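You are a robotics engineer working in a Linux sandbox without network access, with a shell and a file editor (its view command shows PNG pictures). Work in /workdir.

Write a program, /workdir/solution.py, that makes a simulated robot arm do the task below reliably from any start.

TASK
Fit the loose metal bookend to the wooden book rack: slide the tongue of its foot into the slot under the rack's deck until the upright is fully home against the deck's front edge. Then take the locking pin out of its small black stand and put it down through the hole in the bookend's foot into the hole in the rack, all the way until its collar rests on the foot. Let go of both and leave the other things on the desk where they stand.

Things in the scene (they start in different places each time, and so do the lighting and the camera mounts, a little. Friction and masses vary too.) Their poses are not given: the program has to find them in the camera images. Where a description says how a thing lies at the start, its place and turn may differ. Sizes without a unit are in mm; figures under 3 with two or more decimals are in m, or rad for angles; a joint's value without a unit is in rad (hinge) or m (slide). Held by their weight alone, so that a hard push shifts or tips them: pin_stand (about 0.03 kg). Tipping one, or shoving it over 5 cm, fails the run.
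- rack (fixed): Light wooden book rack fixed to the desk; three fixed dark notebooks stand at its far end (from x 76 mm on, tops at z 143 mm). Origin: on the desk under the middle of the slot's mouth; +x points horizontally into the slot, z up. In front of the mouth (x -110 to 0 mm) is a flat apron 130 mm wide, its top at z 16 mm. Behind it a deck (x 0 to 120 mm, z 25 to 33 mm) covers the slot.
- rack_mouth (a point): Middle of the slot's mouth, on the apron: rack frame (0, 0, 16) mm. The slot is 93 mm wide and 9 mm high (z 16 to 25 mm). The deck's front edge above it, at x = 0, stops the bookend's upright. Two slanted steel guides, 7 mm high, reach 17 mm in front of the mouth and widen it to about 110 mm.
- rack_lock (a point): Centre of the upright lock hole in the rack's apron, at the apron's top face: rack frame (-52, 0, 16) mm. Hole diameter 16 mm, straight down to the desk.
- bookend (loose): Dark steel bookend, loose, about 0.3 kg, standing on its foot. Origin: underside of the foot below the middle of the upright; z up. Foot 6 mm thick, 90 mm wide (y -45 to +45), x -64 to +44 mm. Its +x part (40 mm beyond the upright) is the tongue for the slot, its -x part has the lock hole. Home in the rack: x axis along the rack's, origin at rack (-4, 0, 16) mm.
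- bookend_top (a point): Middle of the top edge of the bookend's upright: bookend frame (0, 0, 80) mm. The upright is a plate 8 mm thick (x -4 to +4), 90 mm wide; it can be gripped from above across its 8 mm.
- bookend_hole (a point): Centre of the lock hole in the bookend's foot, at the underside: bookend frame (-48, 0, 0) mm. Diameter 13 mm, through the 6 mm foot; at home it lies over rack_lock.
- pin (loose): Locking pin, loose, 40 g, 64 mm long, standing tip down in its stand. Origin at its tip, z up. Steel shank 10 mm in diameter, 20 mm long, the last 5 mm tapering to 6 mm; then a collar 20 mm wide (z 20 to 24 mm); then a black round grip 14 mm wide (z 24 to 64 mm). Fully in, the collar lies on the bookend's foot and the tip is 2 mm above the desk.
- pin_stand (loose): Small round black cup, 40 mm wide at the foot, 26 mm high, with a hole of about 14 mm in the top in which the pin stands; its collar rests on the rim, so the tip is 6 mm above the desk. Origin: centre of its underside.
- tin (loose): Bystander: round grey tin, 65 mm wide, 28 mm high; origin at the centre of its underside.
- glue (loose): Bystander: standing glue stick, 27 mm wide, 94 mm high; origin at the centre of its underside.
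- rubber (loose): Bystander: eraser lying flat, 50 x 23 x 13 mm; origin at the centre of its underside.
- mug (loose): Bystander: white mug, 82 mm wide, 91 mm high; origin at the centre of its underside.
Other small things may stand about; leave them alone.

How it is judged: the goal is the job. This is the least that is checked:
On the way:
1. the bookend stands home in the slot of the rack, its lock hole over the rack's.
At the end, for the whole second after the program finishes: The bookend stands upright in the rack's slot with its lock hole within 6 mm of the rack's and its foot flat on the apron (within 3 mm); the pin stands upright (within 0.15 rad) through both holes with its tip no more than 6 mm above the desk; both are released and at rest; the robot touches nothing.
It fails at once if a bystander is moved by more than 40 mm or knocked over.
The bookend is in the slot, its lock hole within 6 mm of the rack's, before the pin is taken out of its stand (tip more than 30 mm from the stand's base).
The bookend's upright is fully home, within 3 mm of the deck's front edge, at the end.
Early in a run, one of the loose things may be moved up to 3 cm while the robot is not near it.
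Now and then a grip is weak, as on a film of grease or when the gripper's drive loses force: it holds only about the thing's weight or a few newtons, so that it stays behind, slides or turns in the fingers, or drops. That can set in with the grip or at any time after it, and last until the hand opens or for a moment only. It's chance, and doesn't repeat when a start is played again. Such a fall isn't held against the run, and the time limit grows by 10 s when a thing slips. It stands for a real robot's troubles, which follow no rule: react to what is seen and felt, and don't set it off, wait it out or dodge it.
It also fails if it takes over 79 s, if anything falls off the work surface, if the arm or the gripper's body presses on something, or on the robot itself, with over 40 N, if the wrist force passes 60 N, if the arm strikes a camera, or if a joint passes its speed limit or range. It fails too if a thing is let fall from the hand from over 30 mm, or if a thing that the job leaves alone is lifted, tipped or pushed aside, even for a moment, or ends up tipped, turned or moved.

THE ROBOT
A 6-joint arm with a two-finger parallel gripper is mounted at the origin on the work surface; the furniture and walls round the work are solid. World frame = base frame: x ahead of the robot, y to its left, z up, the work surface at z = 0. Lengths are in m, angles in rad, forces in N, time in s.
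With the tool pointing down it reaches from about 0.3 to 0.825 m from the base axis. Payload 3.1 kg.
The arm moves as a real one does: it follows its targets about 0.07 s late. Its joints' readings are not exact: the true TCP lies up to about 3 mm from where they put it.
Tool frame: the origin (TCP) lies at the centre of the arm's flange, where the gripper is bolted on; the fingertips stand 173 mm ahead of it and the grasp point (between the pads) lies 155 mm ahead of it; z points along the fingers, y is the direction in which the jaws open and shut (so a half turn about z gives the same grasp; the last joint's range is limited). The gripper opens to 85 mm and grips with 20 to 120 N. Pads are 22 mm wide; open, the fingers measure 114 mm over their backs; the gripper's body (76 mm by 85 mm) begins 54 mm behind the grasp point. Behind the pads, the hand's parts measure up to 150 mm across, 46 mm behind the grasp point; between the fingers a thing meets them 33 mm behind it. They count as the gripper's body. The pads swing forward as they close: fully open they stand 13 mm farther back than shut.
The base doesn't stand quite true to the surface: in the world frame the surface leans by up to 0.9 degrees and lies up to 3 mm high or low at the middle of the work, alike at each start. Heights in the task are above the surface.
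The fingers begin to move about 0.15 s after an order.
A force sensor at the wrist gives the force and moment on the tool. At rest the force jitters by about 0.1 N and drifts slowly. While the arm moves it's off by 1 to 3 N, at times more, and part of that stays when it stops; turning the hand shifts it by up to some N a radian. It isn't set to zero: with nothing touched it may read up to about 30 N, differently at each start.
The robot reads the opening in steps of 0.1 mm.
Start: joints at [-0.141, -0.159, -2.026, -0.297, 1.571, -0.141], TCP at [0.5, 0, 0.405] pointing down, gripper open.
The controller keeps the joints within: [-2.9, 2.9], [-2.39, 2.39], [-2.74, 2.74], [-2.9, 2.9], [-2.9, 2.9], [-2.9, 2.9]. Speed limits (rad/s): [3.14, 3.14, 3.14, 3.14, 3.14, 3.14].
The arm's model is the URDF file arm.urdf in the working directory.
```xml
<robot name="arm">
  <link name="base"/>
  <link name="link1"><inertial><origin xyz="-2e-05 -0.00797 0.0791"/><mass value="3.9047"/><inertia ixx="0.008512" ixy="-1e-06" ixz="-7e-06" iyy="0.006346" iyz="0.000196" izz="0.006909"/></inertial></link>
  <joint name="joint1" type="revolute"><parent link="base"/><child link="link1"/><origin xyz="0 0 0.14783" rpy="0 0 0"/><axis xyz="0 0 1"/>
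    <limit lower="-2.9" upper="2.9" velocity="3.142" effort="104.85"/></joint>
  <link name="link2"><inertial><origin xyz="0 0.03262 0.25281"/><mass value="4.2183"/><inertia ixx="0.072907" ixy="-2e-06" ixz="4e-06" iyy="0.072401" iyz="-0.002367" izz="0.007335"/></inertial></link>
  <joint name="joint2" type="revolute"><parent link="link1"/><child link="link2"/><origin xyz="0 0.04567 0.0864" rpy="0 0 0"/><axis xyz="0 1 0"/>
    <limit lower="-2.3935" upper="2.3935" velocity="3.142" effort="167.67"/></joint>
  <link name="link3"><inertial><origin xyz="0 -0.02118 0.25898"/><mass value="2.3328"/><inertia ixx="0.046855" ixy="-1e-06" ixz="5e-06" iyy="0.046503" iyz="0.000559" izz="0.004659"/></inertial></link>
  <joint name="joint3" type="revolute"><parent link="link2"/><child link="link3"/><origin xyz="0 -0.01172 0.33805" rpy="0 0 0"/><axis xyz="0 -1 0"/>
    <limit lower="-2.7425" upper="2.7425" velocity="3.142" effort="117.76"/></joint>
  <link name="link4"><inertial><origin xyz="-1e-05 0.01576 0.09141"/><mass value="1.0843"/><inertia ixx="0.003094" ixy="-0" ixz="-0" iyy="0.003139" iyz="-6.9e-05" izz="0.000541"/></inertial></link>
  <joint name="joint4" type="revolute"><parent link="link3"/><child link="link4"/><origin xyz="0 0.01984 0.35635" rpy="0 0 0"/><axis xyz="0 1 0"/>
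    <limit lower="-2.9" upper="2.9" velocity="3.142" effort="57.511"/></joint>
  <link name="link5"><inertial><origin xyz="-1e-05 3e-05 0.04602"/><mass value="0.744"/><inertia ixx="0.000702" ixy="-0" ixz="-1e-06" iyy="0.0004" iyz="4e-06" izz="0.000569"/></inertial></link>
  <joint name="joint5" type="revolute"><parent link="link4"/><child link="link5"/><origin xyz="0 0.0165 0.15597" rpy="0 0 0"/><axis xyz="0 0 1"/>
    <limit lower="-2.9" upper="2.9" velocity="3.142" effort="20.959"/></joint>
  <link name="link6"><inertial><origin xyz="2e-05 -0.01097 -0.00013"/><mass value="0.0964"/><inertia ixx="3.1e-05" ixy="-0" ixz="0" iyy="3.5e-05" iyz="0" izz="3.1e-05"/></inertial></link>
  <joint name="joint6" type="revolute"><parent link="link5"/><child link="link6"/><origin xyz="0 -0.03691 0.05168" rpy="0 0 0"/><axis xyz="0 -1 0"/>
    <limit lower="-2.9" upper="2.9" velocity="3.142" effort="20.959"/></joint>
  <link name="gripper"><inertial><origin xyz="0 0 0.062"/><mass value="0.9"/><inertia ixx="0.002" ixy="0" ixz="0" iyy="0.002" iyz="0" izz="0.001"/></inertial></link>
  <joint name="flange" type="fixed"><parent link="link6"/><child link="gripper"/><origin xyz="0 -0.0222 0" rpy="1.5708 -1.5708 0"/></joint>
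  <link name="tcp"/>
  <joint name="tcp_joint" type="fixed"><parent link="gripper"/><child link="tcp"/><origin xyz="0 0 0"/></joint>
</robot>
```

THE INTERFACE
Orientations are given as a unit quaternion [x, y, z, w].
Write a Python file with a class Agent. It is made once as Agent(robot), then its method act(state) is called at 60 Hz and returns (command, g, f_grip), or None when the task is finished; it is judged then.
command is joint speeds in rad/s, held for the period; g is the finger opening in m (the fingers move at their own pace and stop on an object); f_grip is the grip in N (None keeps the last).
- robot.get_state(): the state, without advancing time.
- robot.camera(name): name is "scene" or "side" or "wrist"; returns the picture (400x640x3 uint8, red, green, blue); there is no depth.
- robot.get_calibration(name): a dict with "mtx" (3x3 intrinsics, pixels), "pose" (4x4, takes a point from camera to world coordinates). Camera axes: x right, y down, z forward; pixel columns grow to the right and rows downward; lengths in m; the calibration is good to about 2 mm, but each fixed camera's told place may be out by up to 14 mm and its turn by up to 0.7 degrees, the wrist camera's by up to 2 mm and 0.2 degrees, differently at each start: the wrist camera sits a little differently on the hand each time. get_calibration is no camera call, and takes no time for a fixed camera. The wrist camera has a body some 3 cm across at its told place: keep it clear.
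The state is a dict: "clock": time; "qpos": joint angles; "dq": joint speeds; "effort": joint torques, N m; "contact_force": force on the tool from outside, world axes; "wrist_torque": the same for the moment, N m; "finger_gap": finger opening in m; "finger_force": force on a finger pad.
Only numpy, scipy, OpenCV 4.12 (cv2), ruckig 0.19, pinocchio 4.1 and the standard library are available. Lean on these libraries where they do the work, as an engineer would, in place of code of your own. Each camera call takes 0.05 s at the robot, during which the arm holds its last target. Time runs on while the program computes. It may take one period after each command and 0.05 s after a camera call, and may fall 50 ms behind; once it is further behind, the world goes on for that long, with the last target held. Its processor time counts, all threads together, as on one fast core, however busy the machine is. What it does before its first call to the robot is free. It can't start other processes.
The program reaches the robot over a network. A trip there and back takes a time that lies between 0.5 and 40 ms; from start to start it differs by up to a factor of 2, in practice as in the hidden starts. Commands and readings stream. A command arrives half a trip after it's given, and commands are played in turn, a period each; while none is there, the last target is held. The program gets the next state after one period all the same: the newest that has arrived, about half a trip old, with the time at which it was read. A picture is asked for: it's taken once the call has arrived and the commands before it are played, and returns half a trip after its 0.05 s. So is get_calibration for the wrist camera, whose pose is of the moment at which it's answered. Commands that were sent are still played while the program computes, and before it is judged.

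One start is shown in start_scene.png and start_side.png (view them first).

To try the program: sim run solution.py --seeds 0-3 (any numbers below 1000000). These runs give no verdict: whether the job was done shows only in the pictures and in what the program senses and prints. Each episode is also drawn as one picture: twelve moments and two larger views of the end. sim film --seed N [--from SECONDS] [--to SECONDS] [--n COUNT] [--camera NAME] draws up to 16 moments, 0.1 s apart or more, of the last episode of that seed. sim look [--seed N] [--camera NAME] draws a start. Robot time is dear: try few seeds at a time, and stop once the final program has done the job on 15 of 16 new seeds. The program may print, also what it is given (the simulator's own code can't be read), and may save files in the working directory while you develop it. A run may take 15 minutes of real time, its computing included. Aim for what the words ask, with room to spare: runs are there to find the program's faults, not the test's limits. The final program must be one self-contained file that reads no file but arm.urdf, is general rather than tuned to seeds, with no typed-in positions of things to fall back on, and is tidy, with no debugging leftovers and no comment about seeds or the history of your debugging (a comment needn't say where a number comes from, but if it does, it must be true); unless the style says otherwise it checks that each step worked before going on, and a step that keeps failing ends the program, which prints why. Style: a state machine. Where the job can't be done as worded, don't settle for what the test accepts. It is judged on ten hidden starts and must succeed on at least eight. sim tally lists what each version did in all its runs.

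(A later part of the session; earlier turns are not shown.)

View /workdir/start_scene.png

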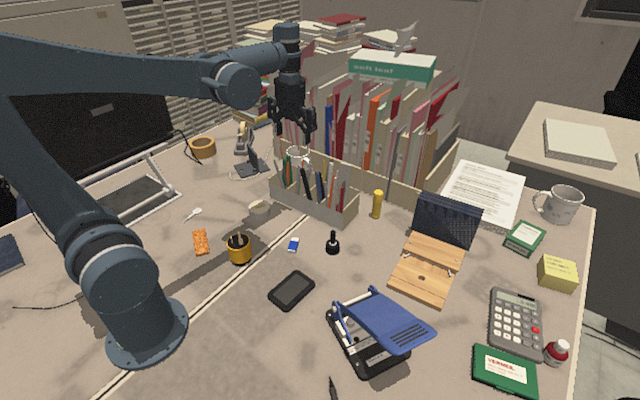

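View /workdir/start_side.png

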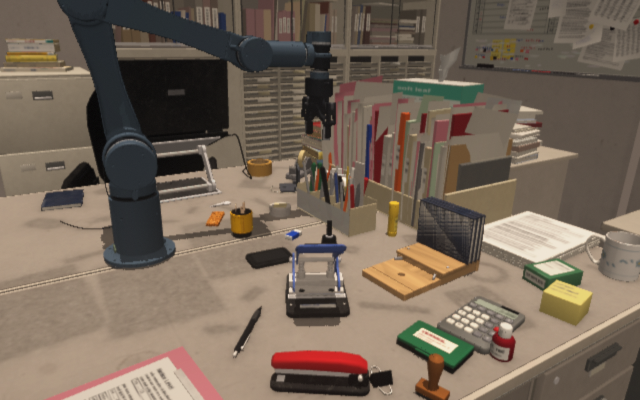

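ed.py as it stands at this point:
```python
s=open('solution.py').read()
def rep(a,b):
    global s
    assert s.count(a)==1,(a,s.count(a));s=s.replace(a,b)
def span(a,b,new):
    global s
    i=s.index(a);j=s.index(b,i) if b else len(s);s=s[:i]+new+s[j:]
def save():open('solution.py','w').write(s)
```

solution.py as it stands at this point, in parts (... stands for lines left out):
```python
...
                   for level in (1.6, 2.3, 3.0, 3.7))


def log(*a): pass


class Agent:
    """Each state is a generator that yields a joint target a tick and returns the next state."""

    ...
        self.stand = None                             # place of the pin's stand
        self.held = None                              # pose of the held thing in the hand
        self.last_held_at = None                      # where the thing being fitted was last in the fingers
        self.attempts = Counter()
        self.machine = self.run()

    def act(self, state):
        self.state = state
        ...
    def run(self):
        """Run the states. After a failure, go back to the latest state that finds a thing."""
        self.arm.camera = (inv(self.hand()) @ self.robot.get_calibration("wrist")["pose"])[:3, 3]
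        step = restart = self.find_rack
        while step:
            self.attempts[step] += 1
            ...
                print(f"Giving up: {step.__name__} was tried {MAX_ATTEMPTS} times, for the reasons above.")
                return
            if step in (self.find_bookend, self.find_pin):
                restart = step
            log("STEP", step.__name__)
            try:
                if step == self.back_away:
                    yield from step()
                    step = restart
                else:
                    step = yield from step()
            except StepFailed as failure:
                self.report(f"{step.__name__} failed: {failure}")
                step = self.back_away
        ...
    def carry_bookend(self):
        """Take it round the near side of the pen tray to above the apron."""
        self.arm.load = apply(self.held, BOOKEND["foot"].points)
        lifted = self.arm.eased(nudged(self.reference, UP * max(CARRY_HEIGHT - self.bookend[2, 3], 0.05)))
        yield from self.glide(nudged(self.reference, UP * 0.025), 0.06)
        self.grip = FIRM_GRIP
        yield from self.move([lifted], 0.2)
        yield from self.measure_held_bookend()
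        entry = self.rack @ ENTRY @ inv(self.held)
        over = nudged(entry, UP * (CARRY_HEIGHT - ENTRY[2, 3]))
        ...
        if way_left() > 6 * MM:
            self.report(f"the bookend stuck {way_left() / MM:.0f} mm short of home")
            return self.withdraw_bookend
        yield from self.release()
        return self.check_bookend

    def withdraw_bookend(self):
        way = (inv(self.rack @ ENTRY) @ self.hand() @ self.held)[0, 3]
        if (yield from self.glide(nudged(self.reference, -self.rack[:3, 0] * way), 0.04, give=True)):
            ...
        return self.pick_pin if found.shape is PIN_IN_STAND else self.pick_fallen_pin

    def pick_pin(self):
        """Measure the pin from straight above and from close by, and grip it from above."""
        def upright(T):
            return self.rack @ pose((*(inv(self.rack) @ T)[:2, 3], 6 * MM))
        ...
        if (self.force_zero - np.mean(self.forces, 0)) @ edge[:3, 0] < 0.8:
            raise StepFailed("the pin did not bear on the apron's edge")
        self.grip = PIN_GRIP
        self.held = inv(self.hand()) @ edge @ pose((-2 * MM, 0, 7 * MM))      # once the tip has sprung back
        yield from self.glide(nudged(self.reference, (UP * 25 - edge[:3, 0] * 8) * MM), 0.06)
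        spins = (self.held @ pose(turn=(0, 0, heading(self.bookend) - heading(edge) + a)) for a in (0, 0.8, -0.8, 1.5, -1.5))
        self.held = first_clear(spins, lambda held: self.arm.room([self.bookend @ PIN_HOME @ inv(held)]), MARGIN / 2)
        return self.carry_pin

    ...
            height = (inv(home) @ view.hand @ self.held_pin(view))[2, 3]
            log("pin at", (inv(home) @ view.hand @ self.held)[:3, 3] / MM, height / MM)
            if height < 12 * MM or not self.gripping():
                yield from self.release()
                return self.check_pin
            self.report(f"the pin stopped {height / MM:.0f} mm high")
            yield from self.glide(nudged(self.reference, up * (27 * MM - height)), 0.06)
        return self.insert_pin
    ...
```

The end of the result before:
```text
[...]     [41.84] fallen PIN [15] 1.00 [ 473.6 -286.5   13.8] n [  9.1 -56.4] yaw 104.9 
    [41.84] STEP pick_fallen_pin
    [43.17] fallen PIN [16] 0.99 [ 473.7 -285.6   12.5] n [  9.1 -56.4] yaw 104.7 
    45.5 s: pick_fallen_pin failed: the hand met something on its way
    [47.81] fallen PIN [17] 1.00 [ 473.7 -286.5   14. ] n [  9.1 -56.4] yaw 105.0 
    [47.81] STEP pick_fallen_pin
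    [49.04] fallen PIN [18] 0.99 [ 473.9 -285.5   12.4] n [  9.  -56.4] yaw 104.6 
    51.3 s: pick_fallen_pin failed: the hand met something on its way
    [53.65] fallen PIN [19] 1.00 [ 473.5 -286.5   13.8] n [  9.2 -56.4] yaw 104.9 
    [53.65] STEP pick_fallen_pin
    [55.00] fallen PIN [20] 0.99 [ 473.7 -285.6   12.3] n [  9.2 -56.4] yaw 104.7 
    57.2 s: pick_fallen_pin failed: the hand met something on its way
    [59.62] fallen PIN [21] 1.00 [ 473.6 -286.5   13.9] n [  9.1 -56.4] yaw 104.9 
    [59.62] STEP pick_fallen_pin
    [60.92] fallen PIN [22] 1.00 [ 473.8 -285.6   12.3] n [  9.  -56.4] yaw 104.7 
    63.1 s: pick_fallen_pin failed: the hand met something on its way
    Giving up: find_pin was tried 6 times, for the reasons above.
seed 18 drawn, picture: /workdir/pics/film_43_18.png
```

```bash
cd /workdir; python - <<'E'
import ed,re
from ed import *
rep("edge @ pose((-2 * MM, 0, 7 * MM))","edge @ pose((0, 0, 7 * MM))")
rep('''        yield from self.glide(nudged(self.reference, UP * 0.025), 0.06)
''','''        x, y, _ = (self.bookend - self.reference @ self.held)[:3, 3]      # keeps the foot over its place as it turns
        yield from self.glide(nudged(self.reference, (x, y, 0.025)), 0.06)
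''')
span("        lifted = self.arm.eased(","        x, y, _ =","")
rep('''        yield from self.move([lifted], 0.2)
''','''        lifted = self.arm.eased(nudged(self.reference, UP * max(CARRY_HEIGHT - 0.025 - self.bookend[2, 3], 0.03)))
        yield from self.move([lifted], 0.2)
''')
rep("step = restart = self.find_rack","step = self.find_rack")
rep("                restart = step","                self.restart = step")
span("                if step == self.back_away:","            except","                step = yield from step()\n")
rep("        self.attempts = Counter()\n","        self.attempts = Counter()\n        self.restart = self.find_rack                 # the state to go back to after a failure\n")
rep('''0.12:
            yield from self.release()
''','''0.12:
            yield from self.release()
        return self.restart
''')
rep('''        spins = (self.held @ pose(turn=(0, 0, heading(self.bookend) - heading(edge) + a)) for a in (0, 0.8, -0.8, 1.5, -1.5))
''','''        unturned = heading(self.bookend) - heading(edge)
        spins = (self.held @ pose(turn=(0, 0, unturned + turn)) for turn in (0, 0.8, -0.8, 1.5, -1.5))
''')
rep('"""Measure the pin from straight above and from close by, and grip it from above."""','"""Close in on the pin, measuring it twice on the way, and draw it out of its stand."""')
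open('v_logged.py','w').write(ed.s)
rep("def log(*a): pass\n\n\n","")
ed.s=re.sub(r'(?m)^ +log\(.*\n','',ed.s)
save()
E
awk 'length>120{print FILENAME": "FNR}' solution.py; cat solution.py | sed -n '1,400p'
```

```bash
cd /workdir; sed -n '401,$p' solution.py
```

```text
"""Slide the bookend into the book rack and lock it with the pin.

A state machine (Agent) drives the arm. Things are found by fitting their outlines to wrist pictures;
moves near contact yield to the wrist force; every step is checked by sight or touch and done again
if it did not work.
"""
from collections import Counter, deque
from dataclasses import dataclass
from itertools import product

import cv2
import numpy as np
import pinocchio
import ruckig
from scipy.ndimage import uniform_filter1d
from scipy.optimize import least_squares
from scipy.signal import find_peaks

cv2.setNumThreads(1)

MM = 1e-3
DT = 1 / 60
UP = np.array([0.0, 0.0, 1.0])
ALL_ROUND = np.arange(24) * np.pi / 12

# ---------------------------------------------------------------- poses


def pose(xyz=(0, 0, 0), turn=(0, 0, 0)):
    """4x4 transform from a position and a rotation vector."""
    T = np.eye(4)
    T[:3, :3] = pinocchio.exp3(np.array(turn, float))
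    T[:3, 3] = xyz
    return T


def nudged(T, shift=(0, 0, 0), turn=(0, 0, 0)):
    """T shifted along, and turned on the spot about, the world's axes."""
    out = pose(T[:3, 3] + shift, turn)
    out[:3, :3] = out[:3, :3] @ T[:3, :3]
    return out


def offset(A, B):
    """The shift and turn, in world axes, that take pose A to pose B."""
    return np.concatenate([B[:3, 3] - A[:3, 3], pinocchio.log3(B[:3, :3] @ A[:3, :3].T)])


def apply(T, points):
    return np.asarray(points) @ T[:3, :3].T + T[:3, 3]


def heading(T):
    return np.arctan2(T[1, 0], T[0, 0])


inv = np.linalg.inv
norm = np.linalg.norm

# ---------------------------------------------------------------- shapes


def box(x0, x1, y0, y1, z0, z1):
    """Corners of a box given in mm."""
    return np.array([(x, y, z) for x in (x0, x1) for y in (y0, y1) for z in (z0, z1)]) * MM


def rings(*sections, x=0.0):
    """Points on horizontal circles, each given as (diameter, height) in mm."""
    a = np.linspace(0, 2 * np.pi, 24, endpoint=False)
    return np.vstack([np.c_[x + d / 2 * np.cos(a), d / 2 * np.sin(a), np.full(a.size, z)]
                      for d, z in sections]) * MM


@dataclass
class Part:
    """A convex piece of a thing, or the rim of a hole in it."""
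    points: np.ndarray
    cue: str = ""            # the map in which it stands out; none if it only hides others
    hidden_by: tuple = ()    # the parts over which its outline is lost
    hole: bool = False


STANDING = [pose(turn=(0, 0, yaw)) for yaw in ALL_ROUND]
RACK = {
    "apron": Part(box(-110, 5, -65, 65, 0, 16), "wood", ("deck", "books")),
    "deck": Part(box(0, 76, -70, 70, 25, 33), "wood", ("apron", "books")),
    "books": Part(box(72, 124, -78, 78, 25, 146)),
    "rim": Part(rings((16, 16), x=-52), "wood", ("floor", "books"), hole=True),
    "floor": Part(rings((16, 0), x=-52), "wood", ("rim", "books"), hole=True),
}
RACK_BASE, RACK_BOOKS = box(-110, 120, -66, 66, 0, 25), box(76, 120, -75, 75, 0, 143)
BOOKEND = {
    "foot": Part(box(-64, 44, -45, 45, 0, 6), "steel", ("upright",)),
    "upright": Part(np.vstack([box(-4, 4, -45, 45, 3, 77), box(-1, 1, -45, 45, 3, 80)]), "steel", ("foot",)),
    "rim": Part(rings((13, 6), x=-48), "steel", ("floor", "upright"), hole=True),
    "floor": Part(rings((13, 0), x=-48), "steel", ("rim", "upright"), hole=True),
}
BOOKEND_IN_SLOT = {
    **BOOKEND,
    "foot": Part(box(-64, 4, -45, 45, 0, 6), "steel", ("upright", "deck")),
    "upright": Part(np.vstack([box(-4, 4, -45, 45, 17, 77), box(-1, 1, -45, 45, 17, 80)]), "steel", ("foot",)),
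    "deck": Part(box(4, 44, -70, 70, 9, 17)),
}
PIN = {
    "grip": Part(rings((14, 24), (14, 62), (10, 64)), "black"),
    "collar": Part(rings((20, 20), (20, 24)), "shiny", ("grip", "shank")),
    "shank": Part(rings((6, 0), (10, 5), (10, 20)), "shiny", ("grip", "collar")),
}
PIN_LYING_PITCH = np.pi / 2 + np.arctan(3 / 40)      # resting on its collar and the end of its grip
PIN_IN_HOLE = {"grip": PIN["grip"], "collar": Part(PIN["collar"].points, "bright", ("grip",))}
PIN_IN_STAND = {
    "grip": Part(PIN["grip"].points, "black", ("stand",)),
    "collar": PIN_IN_HOLE["collar"],
    "stand": Part(rings((39.5, -6), (34, 20)), "black", ("grip",)),
}

# ---------------------------------------------------------------- vision


def fingertip(gap):
    """How far the fingertips stand ahead of the grasp point."""
    return (18 - 13 * (gap / 0.085) ** 2) * MM


class View:
    """A wrist picture, as maps in which a real outline is a step of about 1 or more.

    Ratios of colours, taken against the desk's, hardly change in a shadow.
    """

    def __init__(self, image, calibration, hand, gap):
        self.mtx, self.camera, self.hand = calibration["mtx"], calibration["pose"], hand
        red, green, blue = cv2.split(image.astype(np.float32) + 6)
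        warmth, greenness = (cv2.GaussianBlur(np.log(colour / blue), (0, 0), 0.8) for colour in (red, green))
        greyish = np.abs(warmth - 0.15) < 0.2
        warmth, greenness = warmth - np.median(warmth[greyish]), greenness - np.median(greenness[greyish])
        bright = 8 * (np.sqrt(cv2.GaussianBlur(green, (0, 0), 0.8) / np.median(green)) - 1)
        steel = np.clip(-warmth / 0.07, -8, 4)
        self.cues = {"wood": np.clip(np.maximum(warmth / 0.2, greenness / 0.13), 0, 2.5), "steel": steel,
                     "black": -bright, "bright": bright, "shiny": 1.3 * steel + 0.3 * bright}
        self.free = np.ones(image.shape[:2], np.uint8)      # where the fingers do not block the view
        inner, tip = gap / MM / 2, fingertip(gap) / MM
        finger = (box(-12, 12, inner, inner + 8, tip - 38, tip), box(-8, 8, inner, inner + 15, -45, tip),
                  box(-17, 17, inner, inner + 45, -65, tip - 48))
        for side, piece in product((1, -1), finger):
            corners = self.project(apply(hand, piece * (1, side, 1)))
            cv2.fillConvexPoly(self.free, cv2.convexHull(corners.astype(np.int32)), 0)

    def project(self, points, mount=np.eye(4)):
        p = apply(inv(self.camera @ mount), points) @ self.mtx.T
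        return p[:, :2] / np.maximum(p[:, 2:], 0.01)

    def on_plane(self, pixel, height):
        ray = self.camera[:3, :3] @ np.linalg.solve(self.mtx, [*pixel, 1])
        return self.camera[:3, 3] + ray * (height - self.camera[2, 3]) / ray[2]


def sample(image, pixels):
    pixels = pixels.astype(np.float32)
    return cv2.remap(image, pixels[..., 0], pixels[..., 1], cv2.INTER_LINEAR)


def outline(shape, T, view, mount):
    """Points on the visible outline of a shape: (cue, points in its frame, pixels, outward normals) by part."""
    hulls = {}
    for name, part in shape.items():
        pixels = view.project(apply(T, part.points), mount)
        order = cv2.convexHull(pixels.astype(np.float32), returnPoints=False).ravel()
        sides = np.roll(pixels[order], -1, 0) - pixels[order]
        lengths = norm(sides, axis=1) + 1e-9
        hulls[name] = order, pixels[order], lengths, sides[:, ::-1] * (1, -1) / lengths[:, None]
    for name, part in shape.items():
        if not part.cue:
            continue
        order, _, lengths, normals = hulls[name]
        ends = np.cumsum(lengths)
        count = int(np.clip(ends[-1] / 4, 24, 120))
        along = (np.arange(count) + 0.5) * ends[-1] / count
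        side = np.searchsorted(ends, along)
        rest = ((ends[side] - along) / lengths[side])[:, None]
        points = rest * part.points[order[side]] + (1 - rest) * part.points[np.roll(order, -1)[side]]
        pixels = view.project(apply(T, points), mount)
        keep = np.ones(count, bool)
        for other in part.hidden_by:
            _, corners, _, outward = hulls[other]
            outside = (pixels @ outward.T - np.sum(corners * outward, 1)).max(1)
            keep &= outside < 0 if shape[other].hole else outside > 1.5
        if keep.any():
            yield part.cue, points[keep], pixels[keep], normals[side][keep] * (-1 if part.hole else 1)


def match_edges(shape, T, view, mount, reach):
    """Look for the picture's edges within `reach` pixels of the outline.

    One row for each outline point: the point (3), the edge's pixel (2), the normal (2), the distance
    to the edge (inf if there is none, nan if the place can't be seen), and whether its part is black.
    """
    steps = np.arange(-reach - 1.5, reach + 1.6, 0.5)
    rows = [np.empty((0, 9))]
    for cue, points, pixels, normals in outline(shape, T, view, mount):
        lines = pixels[:, None] + steps[:, None] * normals[:, None]
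        profile, free = sample(view.cues[cue], lines), sample(view.free, lines)
        fall = (profile[:, :-4] - profile[:, 4:]) * free[:, :-4] * free[:, 4:]
        before, here, after = fall[:, :-2], fall[:, 1:-1], fall[:, 2:]
        peaks = (here > 0.5) & (here >= before) & (here > after)
        merit = peaks * np.minimum(here, 2) * np.exp(-0.5 * (steps[3:-3] / reach) ** 2)
        best = np.arange(len(points)), merit.argmax(1)
        bend = np.minimum(before[best] - 2 * here[best] + after[best], -1e-6)
        distance = steps[3:-3][best[1]] + np.clip(0.25 * (before[best] - after[best]) / bend, -0.5, 0.5)
        edges = pixels + distance[:, None] * normals
        distance[~peaks[best]] = np.inf
        distance[~free[:, np.abs(steps) <= 3].all(1)] = np.nan
        rows.append(np.c_[points, edges, normals, distance, np.full(len(points), cue == "black")])
    return np.vstack(rows)


@dataclass
class Fit:
    shape: dict
    pose: np.ndarray
    score: float          # share of the outline that lies on edges; black and other parts count equally
    mount: np.ndarray     # correction to the camera's place on the hand


# Uncertainties of a guessed pose: shift along, and turn about, the thing's own axes.
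ON_DESK = (0.05, 0.05, 0.004, 0.01, 0.01, 0.5)
ON_KNOWN_PLANE = (0.02, 0.02, 0.0002, 0.002, 0.002, 0.01)
ANYHOW = (0.05, 0.05, 0.02, 0.2, 0.2, 0.5)
HELD_FAST = (0.002, 0.003, 0.005, 0.002, 0.002, 0.01)
HELD_LOOSELY = (0.002, 0.01, 0.01, 0.1, 0.002, 0.01)
IN_HOLE = (0.004, 0.004, 0.006, 0.06, 0.06, 0.02)
IN_PLACE = (0.004, 0.004, 0.002, 0.01, 0.01, 0.02)
LYING = (0.01, 0.02, 0.02, 0.3, 0.04, 0.01)


def fit(shape, views, guess, spread, reaches=(10, 5, 3, 2), fit_mount=False):
    """Move a shape from `guess`, uncertain by `spread`, until its outline lies on the edges in all views."""
    spread = np.r_[spread, [1.2 * MM] * 3, [0.002] * 3] if fit_mount else np.asarray(spread)

    def unpack(x):
        x = x * spread
        return guess @ pose(x[:3], x[3:6]), pose(x[6:9], x[9:]) if fit_mount else np.eye(4)

    def residuals(x, matches, scale):
        T, mount = unpack(x)
        r = np.concatenate([np.sum((view.project(apply(T, m[:, :3]), mount) - m[:, 3:5]) * m[:, 5:7], 1)
                            for view, m in zip(views, matches)])
        return np.concatenate([0.6 * r / (1 + (r / scale) ** 2) ** 0.4, x])

    x = np.zeros(len(spread))
    for reach in reaches:
        T, mount = unpack(x)
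        matches = [match_edges(shape, T, view, mount, reach) for view in views]
        matches = [m[np.isfinite(m[:, 7])] for m in matches]
        x = least_squares(residuals, x, args=(matches, reach / 3), method="lm", ftol=1e-3, x_scale=1.0).x
    T, mount = unpack(x)
    m = np.vstack([match_edges(shape, T, view, mount, 2) for view in views])
    groups = [m[m[:, 8] == black, 7] for black in np.unique(m[:, 8])]
    shares = [np.sum(np.abs(d) < 1.5) / max(np.sum(~np.isnan(d)), 0.6 * d.size) for d in groups]
    return Fit(shape, T, sum(shares) / max(len(shares), 1), mount)


def best_of(fits):
    """The fit with the highest score, if any; one that is all but perfect ends the search."""
    best = None
    for found in filter(None, fits):
        if found.score > 0.93:
            return found
        if not best or found.score > best.score:
            best = found
    return best


def search(shape, view, mask, attitudes, spread, tries=4):
    """Find a shape anywhere in a picture, resting on the desk in one of the `attitudes`.

    Its silhouettes are slid over each patch of `mask` that has a likely size; the best few are fitted.
    """
    def silhouette(T):
        hulls = [cv2.convexHull((view.project(apply(T, part.points)) / 2).round().astype(np.int32))
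                 for part in shape.values() if part.cue and not part.hole]
        left, top, width, height = cv2.boundingRect(np.vstack(hulls))
        body = np.zeros((height + 8, width + 8), np.float32)
        for hull in hulls:
            cv2.fillConvexPoly(body, hull - (left - 4, top - 4), 1)
        return body, np.array([left - 4, top - 4])

    pad, play = 200, 14
    mask = cv2.medianBlur(mask.astype(np.uint8) & view.free, 3)
    for operation in (cv2.MORPH_CLOSE, cv2.MORPH_OPEN):
        mask = cv2.morphologyEx(mask, operation, np.ones((7, 7), np.uint8))
    votes = np.pad((2 * mask.astype(np.float32) - view.free)[::2, ::2], pad)
    middle = np.vstack([part.points for part in shape.values() if part.cue and not part.hole]).mean(0)
    _, _, stats, centres = cv2.connectedComponentsWithStats(mask)
    candidates = []
    for area, centre in zip(stats[1:, cv2.CC_STAT_AREA] / 4, centres[1:]):
        for attitude in attitudes:
            anchor = apply(attitude, middle)
            body, corner = silhouette(nudged(attitude, view.on_plane(centre, anchor[2]) - anchor))
            if not 0.25 < area / body.sum() < 3:
                break
            border = cv2.dilate(body, np.ones((7, 7), np.uint8)) - body
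            left, top = np.maximum(corner + pad - play, 0)
            patch = votes[top:top + body.shape[0] + 2 * play, left:left + body.shape[1] + 2 * play]
            template = body / body.sum() - border / border.sum()
            _, merit, _, at = cv2.minMaxLoc(cv2.matchTemplate(patch, template, cv2.TM_CCORR))
            place = view.on_plane(centre + 2 * (np.array(at) - play), anchor[2])
            candidates.append((merit, nudged(attitude, place - anchor)))
    candidates.sort(key=lambda c: -c[0])
    return best_of(fit(shape, [view], T, spread, (12, 8, 5, 3, 2)) for _, T in candidates[:tries])


def search_fallen_pin(view, tries=5):
    """Find the pin lying on its side, by counting edges that face the right way in a plan view of the desk."""
    step, size, height, pad = 1.5 * MM, 440, 12 * MM, 24
    corner = view.on_plane(view.mtx[:2, 2], height) - np.array([1, 1, 0]) * step * size / 2
    to_world = np.array([[step, 0, corner[0]], [0, step, corner[1]], [0, 0, height], [0, 0, 1]])
    to_picture = view.mtx @ inv(view.camera)[:3] @ to_world
    facing = {}
    for cue in ("black", "shiny"):
        plan = cv2.warpPerspective(view.cues[cue], to_picture, (size, size),
                                   flags=cv2.WARP_INVERSE_MAP | cv2.INTER_LINEAR)
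        dx, dy = (cv2.Sobel(plan, -1, *order, scale=-0.25) for order in ((1, 0), (0, 1)))
        least = np.maximum(0.93 * cv2.magnitude(dx, dy), 0.5)
        edges = (cv2.addWeighted(dx, np.cos(a), dy, np.sin(a), 0) > least for a in ALL_ROUND)
        facing[cue] = [np.pad(cv2.dilate(e.astype(np.uint8), None), pad) for e in edges]

    # The pin from above: cue, mm along from its middle, mm across, and the way the edge faces in quarter turns.
    marks = [("black", x, 7 * side, side) for x in range(-4, 31, 4) for side in (1, -1)]
    marks += [("black", x, y, turns) for x, turns in ((32, 0), (-8, 2)) for y in (-4, -2, 0, 2, 4)]
    marks += [("shiny", x, 5 * side, side) for x in range(-28, -14, 2) for side in (1, -1)]
    marks += [("shiny", -32, y, 2) for y in (-1, 0, 1)] + [("shiny", -10, 10 * side, side) for side in (1, -1)]
    candidates = []
    for i, yaw in enumerate(ALL_ROUND):
        votes = np.zeros((size, size), np.uint8)
        for cue, x, y, turns in marks:
            left, top, _ = pad + np.round(apply(STANDING[i], (x, y, 0)) * MM / step).astype(int)
            votes += facing[cue][(i + turns * len(ALL_ROUND) // 4) % len(ALL_ROUND)][top:top + size, left:left + size]
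        _, most, _, at = cv2.minMaxLoc(votes)
        middle = pose((to_world @ [*at, 1])[:3], (0, 0, yaw))
        candidates.append((most, middle @ pose(turn=(0, PIN_LYING_PITCH, 0)) @ pose((0, 0, -32 * MM))))
    candidates.sort(key=lambda c: -c[0])
    return best_of(fit(PIN, [view], T, LYING, (6, 4, 2)) for _, T in candidates[:tries])


# ---------------------------------------------------------------- arm and work cell

START_JOINTS = np.array([-0.141, -0.159, -2.026, -0.297, 1.571, -0.141])
GRASP_POINT = pose((0, 0, 155 * MM))      # the "hand" frame is the tool frame moved to here
JOINT_SPEEDS = np.array([1.2, 1.2, 1.4, 1.6, 1.6, 2.2])
LAG_TICKS = 7                             # by which the readings follow the targets
TRIM_GAIN = 2.5                           # 1/s, works off the error that joint friction leaves
GIVE_FROM, GIVE_RATE = 7.0, 1.5 * MM      # N, and m/s for each N beyond that

# The desk and its tall fixed furniture, as boxes to keep out of.
PEN_TRAY = box(480, 590, -170, 110, 0, 165)
FURNITURE = [
    box(-500, 1000, -700, 700, -50, 0),
    PEN_TRAY,
    box(0, 380, 345, 600, 0, 435),        # laptop
    box(687, 1000, -330, 270, 0, 370),    # files
    box(660, 690, 170, 280, 170, 250),    # sheets that lean out of them
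    box(170, 350, -470, -280, 0, 85),     # hole punch
    box(140, 280, -510, -350, 0, 160),    # its lever
]
MARGIN = 22 * MM

# Hand positions from which the wrist camera covers the arm's reach.
LOOKOUTS = [(0.52, -0.30, 0.42), (0.56, 0.26, 0.42), (0.44, -0.02, 0.36), (0.38, -0.32, 0.36), (0.38, 0.20, 0.36)]


def pointing_down(yaw=0.0):
    return pose(turn=(0, 0, yaw)) @ pose(turn=(np.pi, 0, 0))


def backed_off(hand, distance):
    return hand @ pose((0, 0, -distance))


def profile(length, speed, acceleration):
    """Share of the way covered at each tick of a rest-to-rest move."""
    request, trajectory = ruckig.InputParameter(1), ruckig.Trajectory(1)
    length = max(length, 1e-6)
    request.target_position = [length]
    request.max_velocity, request.max_acceleration, request.max_jerk = [speed], [acceleration], [12 * acceleration]
    ruckig.Ruckig(1).calculate(request, trajectory)
    return np.array([trajectory.at_time(t)[0][0] for t in np.arange(DT, trajectory.duration + DT, DT)]) / length


class Arm:
    """Kinematics of the hand frame, and how near the arm comes to obstacles."""

    def __init__(self):
        self.model = pinocchio.buildModelFromUrdf("arm.urdf")
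        self.data = self.model.createData()
        self.tcp = self.model.getFrameId("tcp")
        self.camera = np.zeros(3)          # its place in the hand frame
        self.load = np.empty((0, 3))       # corners of a carried thing, in the hand frame
        self.obstacles = {"furniture": (np.eye(4), FURNITURE)}
```

```text

    def flange(self, q):
        pinocchio.framesForwardKinematics(self.model, self.data, q)
        return self.data.oMf[self.tcp].homogeneous

    def hand(self, q):
        return self.flange(q) @ GRASP_POINT

    def follow(self, hand, q, steps=3):
        """The joints near `q` that put the hand at a pose."""
        goal = hand @ inv(GRASP_POINT)
        for _ in range(steps):
            J = pinocchio.computeFrameJacobian(self.model, self.data, q, self.tcp, pinocchio.LOCAL_WORLD_ALIGNED)
            step = np.linalg.solve(J.T @ J + 1e-6 * np.eye(6), J.T @ offset(self.flange(q), goal))
            q = q + step / max(1, 2 * np.abs(step).max())
        return q

    def solve(self, hand):
        """The elbow-up joints for a pose of the hand, or None if it is out of range."""
        q = START_JOINTS.copy()
        q[0] += np.arctan2(hand[1, 3], hand[0, 3])
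        q[5] = q[0] - heading(hand)
        q = self.follow(hand, q, 8)
        q[5] = (q[5] + np.pi) % (2 * np.pi) - np.pi
        within = np.all(np.abs(q) < self.model.upperPositionLimit - 0.04)
        return q if within and norm(offset(self.hand(q), hand)) < 1e-4 else None

    def line(self, q, hands):
        """Joint path along straight lines through poses of the hand, or None."""
        path = [q]
        for hand in hands:
            first, last = path[-1], self.solve(hand)
            if last is None:
                return None
            start = self.hand(first)[:3, 3]
            count = int(max(norm(hand[:3, 3] - start) / 0.03, np.abs(last - first).max() / 0.3)) + 2
            for u in np.linspace(0, 1, count)[1:]:
                between = first + u * (last - first)
                T = self.hand(between)
                T[:3, 3] = start + u * (hand[:3, 3] - start)
                path.append(self.follow(T, between))
        return np.array(path) if np.all(np.abs(path) < self.model.upperPositionLimit) else None

    def clearance(self, q):
        """Least distance from spheres round the forearm, hand and camera to the obstacles."""
        if q is None:
            return -np.inf
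        hand = self.hand(q)
        forearm = np.array([(0, 5, 0, 50)] + [(0, 16, z, 33) for z in range(40, 220, 28)]) * MM
        gripper = np.array([(0, 0, -175, 38), (0, 0, -135, 44), (0, 0, -90, 44), (*self.camera / MM, 22),
                            (0, 45, -80, 22), (0, -45, -80, 22), (0, 38, -45, 20), (0, -38, -45, 20)]) * MM
        centres = np.vstack([apply(self.data.oMi[4].homogeneous, forearm[:, :3]),
                             apply(hand, gripper[:, :3]), apply(hand, self.load)])
        radii = np.r_[forearm[:, 3], gripper[:, 3], np.zeros(len(self.load))]
        least = np.inf
        for frame, boxes in self.obstacles.values():
            p, boxes = apply(inv(frame), centres)[:, None], np.array(boxes)
            least = min(least, (norm(p - np.clip(p, boxes[:, 0], boxes[:, -1]), axis=2).min(1) - radii).min())
        return least

    def room(self, hands):
        """Least clearance over poses of the hand; a wrist near its limit counts as tight too."""
        joints = [self.solve(hand) for hand in hands]
        if any(q is None for q in joints):
            return -np.inf
        return min(min(self.clearance(q), (self.model.upperPositionLimit[5] - abs(q[5])) / 6) for q in joints)

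    def eased(self, hand):
        """A pose of the hand, moved a little aside if it is tight there."""
        if self.room([hand]) >= MARGIN:
            return hand
        options = [hand] + [nudged(hand, (0.04 * np.cos(a), 0.04 * np.sin(a), 0)) for a in ALL_ROUND[::2]]
        return max(options, key=lambda option: self.room([option]))


def first_clear(options, room, margin=MARGIN):
    """The first option that leaves the margin, or else the one that leaves the most room."""
    best, most = None, -10 * MM      # the spheres and boxes are somewhat oversize
    for option in options:
        left = room(option)
        if left >= margin:
            return option
        if left > most + 2 * MM:
            best, most = option, left
    if best is None:
        raise StepFailed("the arm has no room")
    return best


# ---------------------------------------------------------------- the job

HOME = pose((-4 * MM, 0, 16 * MM))           # bookend in the rack's frame
ENTRY = pose((-63 * MM, 0, 16 * MM))         # the same, with its tongue just short of the guides
PIN_HOME = pose((-48 * MM, 0, -14 * MM))     # pin in the bookend's frame
UPRIGHT_THICKNESS, PIN_THICKNESS = 8 * MM, 14 * MM
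CARRY_HEIGHT = 110 * MM                      # of the bookend's foot, to pass over small things
PAD_PIVOT = UP * 12 * MM                     # a fallen pin is gripped at this point of the hand
SWING_LEAN = 0.6                             # and meets the apron's edge with the hand leaning this much
LIGHT_GRIP, PIN_GRIP, FIRM_GRIP = 22.0, 50.0, 90.0
GOOD_FIT, SURE_FIT = 0.7, 0.77               # scores to confirm a thing, and to tell it from all others
MAX_ATTEMPTS = 6


class StepFailed(Exception):
    pass


def trusted(found, complaint, least=GOOD_FIT):
    if not found or found.score < least:
        raise StepFailed(complaint)
    return found.pose


def spot_rack(view):
    return best_of(search(RACK, view, view.cues["wood"] > level, STANDING, ON_DESK) for level in (0.5, 1.1))


def spot_standing_pin(view):
    return best_of(search(PIN_IN_STAND, view, view.cues["black"] > level, [pose((0, 0, 6 * MM))], ON_DESK, 3)
                   for level in (1.6, 2.3, 3.0, 3.7))


class Agent:
    """Each state is a generator that yields a joint target a tick and returns the next state."""

    def __init__(self, robot):
        self.robot = robot
        self.arm = Arm()
        self.state = None
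        self.target = START_JOINTS.copy()
        self.opening, self.grip = 85 * MM, 60.0
        self.forces = deque(maxlen=8)
        self.force_zero = np.zeros(3)
        self.reference = self.arm.hand(self.target)   # where the hand should be
        self.trim = np.zeros(6)                       # added to the reference to get it there
        self.mount = np.eye(4)
        self.overviews = {}                           # pictures from the lookouts, by place
        self.rack = self.bookend = self.pin = None    # poses as last measured
        self.stand = None                             # place of the pin's stand
        self.held = None                              # pose of the held thing in the hand
        self.last_held_at = None                      # where the thing being fitted was last in the fingers
        self.attempts = Counter()
        self.restart = self.find_rack                 # the state to go back to after a failure
        self.machine = self.run()

    def act(self, state):
        self.state = state
        self.forces.append(state["contact_force"])
        if self.gripping():
            self.last_held_at = self.hand()[:2, 3]
        target = next(self.machine, None)
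        if target is None:
            return None
        speeds = np.clip((target - self.target) / DT, -2.6, 2.6)
        self.target = self.target + speeds * DT
        return speeds, self.opening, self.grip

    def run(self):
        """Run the states. After a failure, go back to the latest state that finds a thing."""
        self.arm.camera = (inv(self.hand()) @ self.robot.get_calibration("wrist")["pose"])[:3, 3]
        step = self.find_rack
        while step:
            self.attempts[step] += 1
            if self.attempts[step] > MAX_ATTEMPTS:
                print(f"Giving up: {step.__name__} was tried {MAX_ATTEMPTS} times, for the reasons above.")
                return
            if step in (self.find_bookend, self.find_pin):
                self.restart = step
            try:
                step = yield from step()
            except StepFailed as failure:
                self.report(f"{step.__name__} failed: {failure}")
                step = self.back_away
        print("Done: the bookend is home and the pin is in.")

    def report(self, trouble):
        print(f"{self.state['clock']:.1f} s: {trouble}")

    # ------------------------------------------------------------ states: rack and bookend

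    def find_rack(self):
        """Measure the rack from three sides, which also shows how the camera sits on the hand."""
        rough = (yield from self.scan(spot_rack, "rack")).pose
        views = []
        for yaw in (0.0, -1.4, -2.8):
            hands = (rough @ pose((-0.04, 0, 0.20)) @ pointing_down(yaw + less) for less in (0, 0.3, 0.6, 1.2))
            views.append((yield from self.look_from(hands)))
        found = fit(RACK, views, rough, ON_DESK, fit_mount=True)
        self.rack, self.mount = trusted(found, "the close views of the rack disagree"), found.mount
        self.arm.obstacles["rack"] = self.rack, [RACK_BOOKS, RACK_BASE]
        return self.find_bookend

    def find_bookend(self):
        self.bookend = (yield from self.scan(self.spot_bookend, "bookend")).pose
        return self.pick_bookend

    def pick_bookend(self):
        """Close in on the bookend, measuring it twice on the way, and grip its upright."""
        self.opening = 45 * MM
        yield from self.travel(self.arm.eased(backed_off(self.bookend @ self.bookend_grasp(), 0.14)))
        self.bookend = trusted(self.spot_bookend((yield from self.look())), "the bookend is not where it was seen")
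        grasp = self.bookend_grasp()
        yield from self.travel(backed_off(self.bookend @ grasp, 0.055), 0.25)
        view = yield from self.look()
        found = best_of(fit(shape, [view], self.bookend, ANYHOW) for shape in (BOOKEND, BOOKEND_IN_SLOT))
        self.bookend = trusted(found, "the bookend has moved")
        if self.last_held_at is None and self.pin is None:
            self.level_rack()
        self.opening = 32 * MM
        yield from self.approach(self.bookend @ grasp)
        yield from self.close_on(self.bookend, UPRIGHT_THICKNESS + 30 * MM * abs(grasp[0, 2]), LIGHT_GRIP)
        normal = self.held[:3, 0]      # the pads turn the upright until it lies flat between them
        self.held = pose(turn=np.cross(normal, (0, np.sign(normal[1]), 0))) @ self.held
        x, y, z = (inv(self.rack @ HOME) @ self.bookend)[:3, 3]
        under_deck = -43 * MM < x < 5 * MM and abs(y) < 15 * MM and abs(z) < 5 * MM
        return self.push_bookend if under_deck else self.carry_bookend

    def carry_bookend(self):
        """Take it round the near side of the pen tray to above the apron."""
        self.arm.load = apply(self.held, BOOKEND["foot"].points)
        x, y, _ = (self.bookend - self.reference @ self.held)[:3, 3]      # keeps the foot over its place as it turns
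        yield from self.glide(nudged(self.reference, (x, y, 0.025)), 0.06)
        self.grip = FIRM_GRIP
        lifted = self.arm.eased(nudged(self.reference, UP * max(CARRY_HEIGHT - 0.025 - self.bookend[2, 3], 0.03)))
        yield from self.move([lifted], 0.2)
        yield from self.measure_held_bookend()
        entry = self.rack @ ENTRY @ inv(self.held)
        over = nudged(entry, UP * (CARRY_HEIGHT - ENTRY[2, 3]))
        turn = offset(lifted, over)[3:]

        def route(before, beside):
            corners = [(PEN_TRAY[-1, 1] + beside, 0.4), (PEN_TRAY[0, 1] - 0.05, 0.9)]
            return [nudged(lifted, (PEN_TRAY[0, 0] - before, y, over[2, 3]) - lifted[:3, 3], share * turn)
                    for y, share in corners if over[1, 3] < y < lifted[1, 3] + 0.1] + [over, nudged(entry, UP * 0.045)]

        yield from self.take_route([route(*way) for way in product((0.12, 0.1), (0.1, 0.075, 0.13))], 0.4)
        self.arm.load = np.empty((0, 3))
        return self.lower_bookend

    def lower_bookend(self):
        """Line it up with the slot and feel for the apron."""
        yield from self.measure_held_bookend()
        entry = self.rack @ ENTRY @ inv(self.held)
        yield from self.approach(nudged(entry, UP * 5 * MM))
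        yield from self.tare()
        touched = yield from self.glide(nudged(entry, -UP * 7 * MM), 0.01, stop_at=3.5)
        if not touched or not self.gripping():
            raise StepFailed("the apron was not felt")
        if self.attempts[self.withdraw_bookend]:
            self.opening = 18 * MM      # after it has stuck once, let it settle flat on the apron
            yield from self.wait(0.4)
            yield from self.close_on(self.hand() @ self.held, UPRIGHT_THICKNESS, FIRM_GRIP)
        return self.push_bookend

    def push_bookend(self):
        """Push along the apron until the upright meets the deck."""
        def way_left():
            return -(inv(self.rack @ HOME) @ self.hand() @ self.held)[0, 3]

        self.grip = FIRM_GRIP
        near, beyond = (nudged(self.reference, self.rack[:3, 0] * max(way_left() + more, 0))
                        for more in (-5 * MM, 7 * MM))
        if not (yield from self.glide(near, 0.03, stop_at=15, give=True)):
            yield from self.glide(beyond, 0.012, stop_at=10, give=True)
        if way_left() > 6 * MM:
            self.report(f"the bookend stuck {way_left() / MM:.0f} mm short of home")
            return self.withdraw_bookend
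        yield from self.release()
        return self.check_bookend

    def withdraw_bookend(self):
        way = (inv(self.rack @ ENTRY) @ self.hand() @ self.held)[0, 3]
        if (yield from self.glide(nudged(self.reference, -self.rack[:3, 0] * way), 0.04, give=True)):
            raise StepFailed("the bookend is wedged in the slot")
        yield from self.glide(nudged(self.reference, UP * 0.015), 0.06)
        return self.lower_bookend

    def check_bookend(self):
        self.bookend = self.bookend_at_home((yield from self.look()))
        if self.bookend is None:
            raise StepFailed("the bookend is not seen at home")
        self.arm.obstacles["bookend"] = self.bookend, [box(-4, 4, -45, 45, 0, 80)]
        self.last_held_at = None
        return self.find_pin if self.pin is None else self.check_pin

    # ------------------------------------------------------------ states: pin

    def find_pin(self):
        found = yield from self.scan(self.spot_pin, "pin")
        self.pin = found.pose
        if found.shape is PIN_IN_HOLE:
            return self.check_pin
        return self.pick_pin if found.shape is PIN_IN_STAND else self.pick_fallen_pin

    def pick_pin(self):
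        """Close in on the pin, measuring it twice on the way, and draw it out of its stand."""
        def upright(T):
            return self.rack @ pose((*(inv(self.rack) @ T)[:2, 3], 6 * MM))

        def best_grasp():
            grasps = (pose((0, 0, 48 * MM)) @ pointing_down(yaw) for yaw in (-3.1, -2.9, -2.7, -2.5, 0, -2.2))
            return first_clear(grasps, lambda grasp: self.arm.room(
                [self.pin @ grasp, backed_off(self.bookend @ PIN_HOME @ grasp, 0.03)]))

        self.pin, self.opening = upright(self.pin), 45 * MM
        above = yield from self.look_from(self.pin @ best_grasp() @ pose((x, 0, -0.16)) for x in (-0.04, 0))
< truncated lines 307-364 >
...edge):
            hands = swing(edge)
            from_stand = min(norm(hand[:2, 3] - self.stand[:2]) for hand in hands) - 40 * MM
            return min(from_stand, self.arm.room(hands + [nudged(hands[0], UP * 0.1)]))

        self.require_grip("pin")
        edges = [pose((x * MM, 65 * MM, 0), (0, 0, -np.pi / 2)) for x in (-80, -98)]
        edges += [pose((-110 * MM, y * MM, 0)) for y in (45, 0, -45)]
        edge = first_clear((self.rack @ edge for edge in edges), room, MARGIN / 2)
        first, *rest = swing(edge)
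        yield from self.travel(nudged(first, UP * 0.09), 0.3)
        yield from self.move([nudged(first, UP * 0.025)], 0.2)
        yield from self.approach(first)
        for hand in rest:
            if (yield from self.glide(hand, 0.05, stop_at=25)):
                raise StepFailed("the pin would not turn")
        self.require_grip("pin")
        if (self.force_zero - np.mean(self.forces, 0)) @ edge[:3, 0] < 0.8:
            raise StepFailed("the pin did not bear on the apron's edge")
        self.grip = PIN_GRIP
        self.held = inv(self.hand()) @ edge @ pose((0, 0, 7 * MM))      # once the tip has sprung back
        yield from self.glide(nudged(self.reference, (UP * 25 - edge[:3, 0] * 8) * MM), 0.06)
        unturned = heading(self.bookend) - heading(edge)
        spins = (self.held @ pose(turn=(0, 0, unturned + turn)) for turn in (0, 0.8, -0.8, 1.5, -1.5))
        self.held = first_clear(spins, lambda held: self.arm.room([self.bookend @ PIN_HOME @ inv(held)]), MARGIN / 2)
        return self.carry_pin

    def carry_pin(self):
        seated = self.bookend @ PIN_HOME @ inv(self.held)
        height = max(self.reference[2, 3], 0.125)
        lifted, over = (nudged(T, UP * (height - T[2, 3])) for T in (self.reference, seated))
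        yield from self.move([lifted], 0.25)
        self.require_grip("pin")
        yield from self.travel(over, 0.3)
        return self.insert_pin

    def insert_pin(self):
        """Lower the pin into the hole. After a miss, aim a little along the pads, where the jaws don't centre it."""
        view = yield from self.look()
        self.require_grip("pin")
        seen = self.bookend_at_home(view)
        home = (self.bookend if seen is None else seen) @ PIN_HOME
        up = self.rack[:3, 2]
        for aside in np.array([0, 4, -4, 8, -8]) * MM:
            seated = home @ inv(self.held_pin(view))
            seated = nudged(seated, aside * np.cross(seated[:3, 1], up))
            yield from self.approach(nudged(seated, up * 27 * MM))
            yield from self.tare()
            yield from self.glide(nudged(seated, -up * 5 * MM), 0.018, stop_at=6, give=True)
            view = yield from self.look()
            height = (inv(home) @ view.hand @ self.held_pin(view))[2, 3]
            if height < 12 * MM or not self.gripping():
                yield from self.release()
                return self.check_pin
            self.report(f"the pin stopped {height / MM:.0f} mm high")
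            yield from self.glide(nudged(self.reference, up * (27 * MM - height)), 0.06)
        return self.insert_pin

    def check_pin(self):
        """See from two sides that the pin is fully in and the bookend still home."""
        home = self.bookend @ PIN_HOME
        views, still_home = [], False
        for x in (0, -0.06):
            yaws = heading(self.reference) + np.array([0, 0.5, -0.5, 1.5, -1.5])
            view = yield from self.look_from(pose(home[:3, 3]) @ pointing_down(yaw) @ pose((x, 0, -0.16))
                                             for yaw in yaws)
            seen = self.bookend_at_home(view)
            if seen is not None:
                still_home = True
                view.camera = nudged(view.camera, (self.bookend - seen)[:3, 3])    # takes out the joints' play
            views.append(view)
        self.pin = trusted(fit(PIN_IN_HOLE, views, home, IN_HOLE, (6, 3, 2)), "the pin is not seen in the hole")
        error = offset(home, self.pin)
        if norm(error[:2]) > 5 * MM or error[2] > 3.5 * MM or norm(error[3:5]) > 0.12:
            raise StepFailed("the pin is not fully in")
        if not still_home:
            self.report("the bookend has crept back from the deck")
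            del self.arm.obstacles["bookend"]
            return self.pick_bookend
        return None

    def back_away(self):
        """After a failure: put down what is still held, get clear, and forget the old pictures."""
        self.overviews, self.arm.load = {}, np.empty((0, 3))
        if self.gripping():
            yield from self.tare()
            drop = (self.reference @ self.held)[2, 3]
            yield from self.glide(nudged(self.reference, -UP * drop), 0.04, stop_at=6)
        if self.held is not None or self.hand()[2, 3] < 0.12:
            yield from self.release()
        return self.restart

    # ------------------------------------------------------------ sensing

    def hand(self):
        return self.arm.hand(self.state["qpos"])

    def gripping(self):
        return self.held is not None and self.state["finger_gap"] > 4 * MM

    def require_grip(self, name):
        if not self.gripping():
            raise StepFailed(f"the {name} slipped out of the fingers")

    def tare(self):
        yield from self.wait(0.14)
        self.force_zero = np.mean(self.forces, 0)

    def look(self):
        """A wrist picture, taken once the arm is still."""
        yield from self.wait(0.15)
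        yield from self.wait(0.5, until=lambda: np.abs(self.state["dq"]).max() < 0.015)
        image, calibration = self.robot.camera("wrist"), self.robot.get_calibration("wrist")
        self.state = self.robot.get_state()
        calibration = {**calibration, "pose": calibration["pose"] @ self.mount}
        return View(image, calibration, self.hand(), self.state["finger_gap"])

    def look_from(self, hands):
        yield from self.travel(first_clear(hands, lambda hand: self.arm.room([hand])))
        return (yield from self.look())

    def scan(self, spot, name):
        """Go through the lookouts, nearest first to where the thing was lost, until `spot` finds it."""
        lookouts = [(*place, 0.0) for place in LOOKOUTS]
        if self.last_held_at is not None:
            lookouts.sort(key=lambda place: norm(place[:2] - self.last_held_at))
            lookouts.insert(0, (*self.last_held_at, 0.26, heading(self.reference)))
        for place in lookouts:
            hand = pose(place[:3]) @ pointing_down(place[3])
            if self.arm.room([hand]) < MARGIN / 2:
                continue
            if place not in self.overviews:
                self.opening = 85 * MM
                self.overviews[place] = yield from self.look_from([hand])
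            found = spot(self.overviews[place])
            if found and found.score >= SURE_FIT:
                return found
        raise StepFailed(f"the {name} is nowhere to be seen")

    def spot_bookend(self, view):
        loose = best_of(search(BOOKEND, view, view.cues["steel"] > level, STANDING, ANYHOW) for level in (1, 0.5, 1.8))
        if self.last_held_at is None:
            return loose
        in_slot = (self.rack @ HOME @ pose((-short * MM, 0, 0)) for short in (0, 10, 20, 30))
        return best_of([loose, *(fit(BOOKEND_IN_SLOT, [view], T, IN_PLACE) for T in in_slot)])

    def spot_pin(self, view):
        standing = spot_standing_pin(view)
        if not self.attempts[self.carry_pin]:
            return standing
        in_hole = fit(PIN_IN_HOLE, [view], self.bookend @ PIN_HOME, IN_PLACE, (4, 2))
        return best_of([standing, in_hole, search_fallen_pin(view)])

    def level_rack(self):
        """Tilt the rack's frame to pass under the untouched bookend, which makes its xy plane the desk's."""
        way, up = (self.bookend - self.rack)[:3, 3], self.rack[:3, 2]
        self.rack = nudged(self.rack, turn=np.cross(way, up) * (way @ up) / (way @ way))

    def bookend_grasp(self):
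        """A grip on the upright from above, with the hand leaning if furniture is in the way."""
        def room(grasp):
            hand = self.bookend @ grasp
            return self.arm.room([hand, backed_off(hand, 0.055), self.rack @ ENTRY @ grasp])

        options = product((0, 0.1, -0.1, 0.2, -0.2, 0.28, -0.28), (-1, 1), (0, 0.2, -0.2, 0.4, -0.4))
        return first_clear((pose((0, 0, 62 * MM), (lean, 0, 0)) @ pose(turn=(0, askew, 0))
                            @ pointing_down(side * np.pi / 2) for askew, side, lean in options), room)

    def bookend_at_home(self, view):
        """The bookend's pose if the view shows it home in the slot, or else None."""
        found = fit(BOOKEND_IN_SLOT, [view], self.rack @ HOME, IN_PLACE)
        x, y, z = (inv(self.rack @ HOME) @ found.pose)[:3, 3]
        return found.pose if found.score >= 0.6 and x > -2 * MM and norm([x, y, z]) < 5 * MM else None

    def measure_held_bookend(self):
        """See how it sits in the fingers, in case it has slid or swung."""
        view = yield from self.look()
        self.require_grip("bookend")
        found = fit(BOOKEND, [view], view.hand @ self.held, HELD_FAST)
        if found.score < 0.75:
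            guesses = (nudged(view.hand @ pose(turn=(0, swing, 0)) @ self.held, -UP * sag * MM)
                       for swing, sag in product((0, 0.15, -0.15), (0, 12, 24, -12)))
            found = best_of([found, *(fit(BOOKEND, [view], T, HELD_LOOSELY, (16, 10, 5, 3, 2)) for T in guesses)])
        self.held = inv(view.hand) @ trusted(found, "the bookend is not seen in the fingers", 0.55)

    def held_pin(self, view):
        """The pin's pose in the hand, slid along its axis to where its black grip is seen to meet the collar."""
        pin = view.hand @ self.held
        facing = (inv(pin) @ view.camera)[:2, 3]
        along = np.arange(52, -16, -0.5) * MM
        line = np.c_[np.tile(facing / norm(facing) * PIN_THICKNESS / 2, (along.size, 1)), along]
        bright = sample(view.cues["bright"], view.project(apply(pin, line))[None])[0]
        rise = bright[4:] - bright[:-4]
        edges, _ = find_peaks(rise, height=max(0.7, rise.max() / 2))
        slid = along[edges[0] + 2] - 24 * MM if edges.size else 0.0
        return self.held @ pose((0, 0, slid if abs(slid) > 3 * MM else 0))

    # ------------------------------------------------------------ moving

    def wait(self, seconds, until=lambda: False):
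        for _ in range(round(seconds / DT)):
            if until():
                return
            yield self.target

    def play(self, path, speed):
        """Run along a joint path, rounding its corners."""
        places = np.array([self.arm.hand(q)[:3, 3] for q in path])
        times = np.maximum(norm(np.diff(places, axis=0), axis=1) / speed,
                           np.abs(np.diff(path, axis=0) / JOINT_SPEEDS).max(1))
        times = np.r_[0, np.cumsum(times)]
        shares = np.pad(profile(times[-1], 1, 4), 5, "edge")
        targets = np.array([np.interp(shares * times[-1], times, joint) for joint in path.T]).T
        yield from uniform_filter1d(targets, 11, axis=0, mode="nearest")
        self.reference, self.trim = self.arm.hand(path[-1]), np.zeros(6)

    def move(self, hands, speed):
        path = self.arm.line(self.target, hands)
        if path is None:
            raise StepFailed("the way is out of the arm's range")
        yield from self.play(path, speed)

    def travel(self, goal, speed=0.5):
        """Take the hand to a pose: straight if there is room, or else by a detour."""
        here = self.arm.hand(self.target)
        routes = [[goal]]
        for rise in (0.08, 0.2):
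            up, down = backed_off(here, rise), backed_off(goal, rise)
            routes += [[down, goal], [up, goal], [up, down, goal]]
        yield from self.take_route(routes, speed)

    def take_route(self, routes, speed):
        """Of several routes to one goal, take the first that is not much tighter than its ends."""
        goal = routes[0][-1]
        paths = (self.arm.line(self.target, route) for route in routes)
        tightest_end = min(MARGIN, self.arm.clearance(self.target), self.arm.clearance(self.arm.solve(goal)))
        path = first_clear((p for p in paths if p is not None), lambda p: min(map(self.arm.clearance, p[1:])),
                           0.8 * tightest_end)
        yield from self.play(path, speed)

    def glide(self, goal, speed, stop_at=20.0, give=False):
        """A slow, exact, straight move. Returns True if a force of `stop_at` against it ends it early.

        With `give`, the hand yields to forces across its way.
        """
        start, way = self.reference, offset(self.reference, goal)
        direction = way[:3] / max(norm(way[:3]), 1e-6)
        recent = deque([start] * LAG_TICKS, maxlen=LAG_TICKS)
        shares = profile(max(norm(way[:3]), 0.1 * norm(way[3:])), speed, 0.5)
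        for share in np.r_[shares, np.ones(LAG_TICKS)]:
            hand = self.hand()
            force = np.mean(list(self.forces)[-3:], 0) - self.force_zero
            across = force - direction * (force @ direction)
            if -force @ direction > stop_at or norm(across) > 30:
                self.reference = nudged(self.reference, direction * (direction @ offset(self.reference, hand)[:3]))
                yield self.trimmed_target()
                return True
            self.trim += TRIM_GAIN * DT * offset(hand, recent[0])
            if give:
                self.trim[:3] += GIVE_RATE * DT * (across - np.clip(across, -GIVE_FROM, GIVE_FROM))
            self.reference = nudged(start, share * way[:3], share * way[3:])
            recent.append(self.reference)
            yield self.trimmed_target()
        return False

    def trimmed_target(self):
        return self.arm.follow(nudged(self.reference, self.trim[:3], self.trim[3:]), self.target, 2)

    def approach(self, goal):
        """Glide to a pose in free space and settle there."""
        self.force_zero = np.mean(self.forces, 0)
        if (yield from self.glide(goal, 0.08, stop_at=12)):
            raise StepFailed("the hand met something on its way")
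        for _ in range(5):
            if norm(offset(self.hand(), goal)[:3]) < 0.5 * MM:
                break
            yield from self.glide(goal, 0.08)

    def close_on(self, thing, thickness, grip):
        self.opening, self.grip = 0.0, grip
        yield from self.wait(1.5, until=lambda: self.state["finger_gap"] < thickness + 2 * MM)
        yield from self.wait(0.25)
        if not 4 * MM < self.state["finger_gap"] < thickness + 3.5 * MM:
            raise StepFailed("the fingers did not close on it")
        self.held = inv(self.hand()) @ thing

    def release(self):
        """Open the fingers and draw the hand back."""
        yield from self.wait(0.1)
        self.held, self.opening = None, 34 * MM
        yield from self.wait(1.0, until=lambda: self.state["finger_gap"] > 30 * MM)
        yield from self.move([backed_off(self.reference, 0.11)], 0.25)
```

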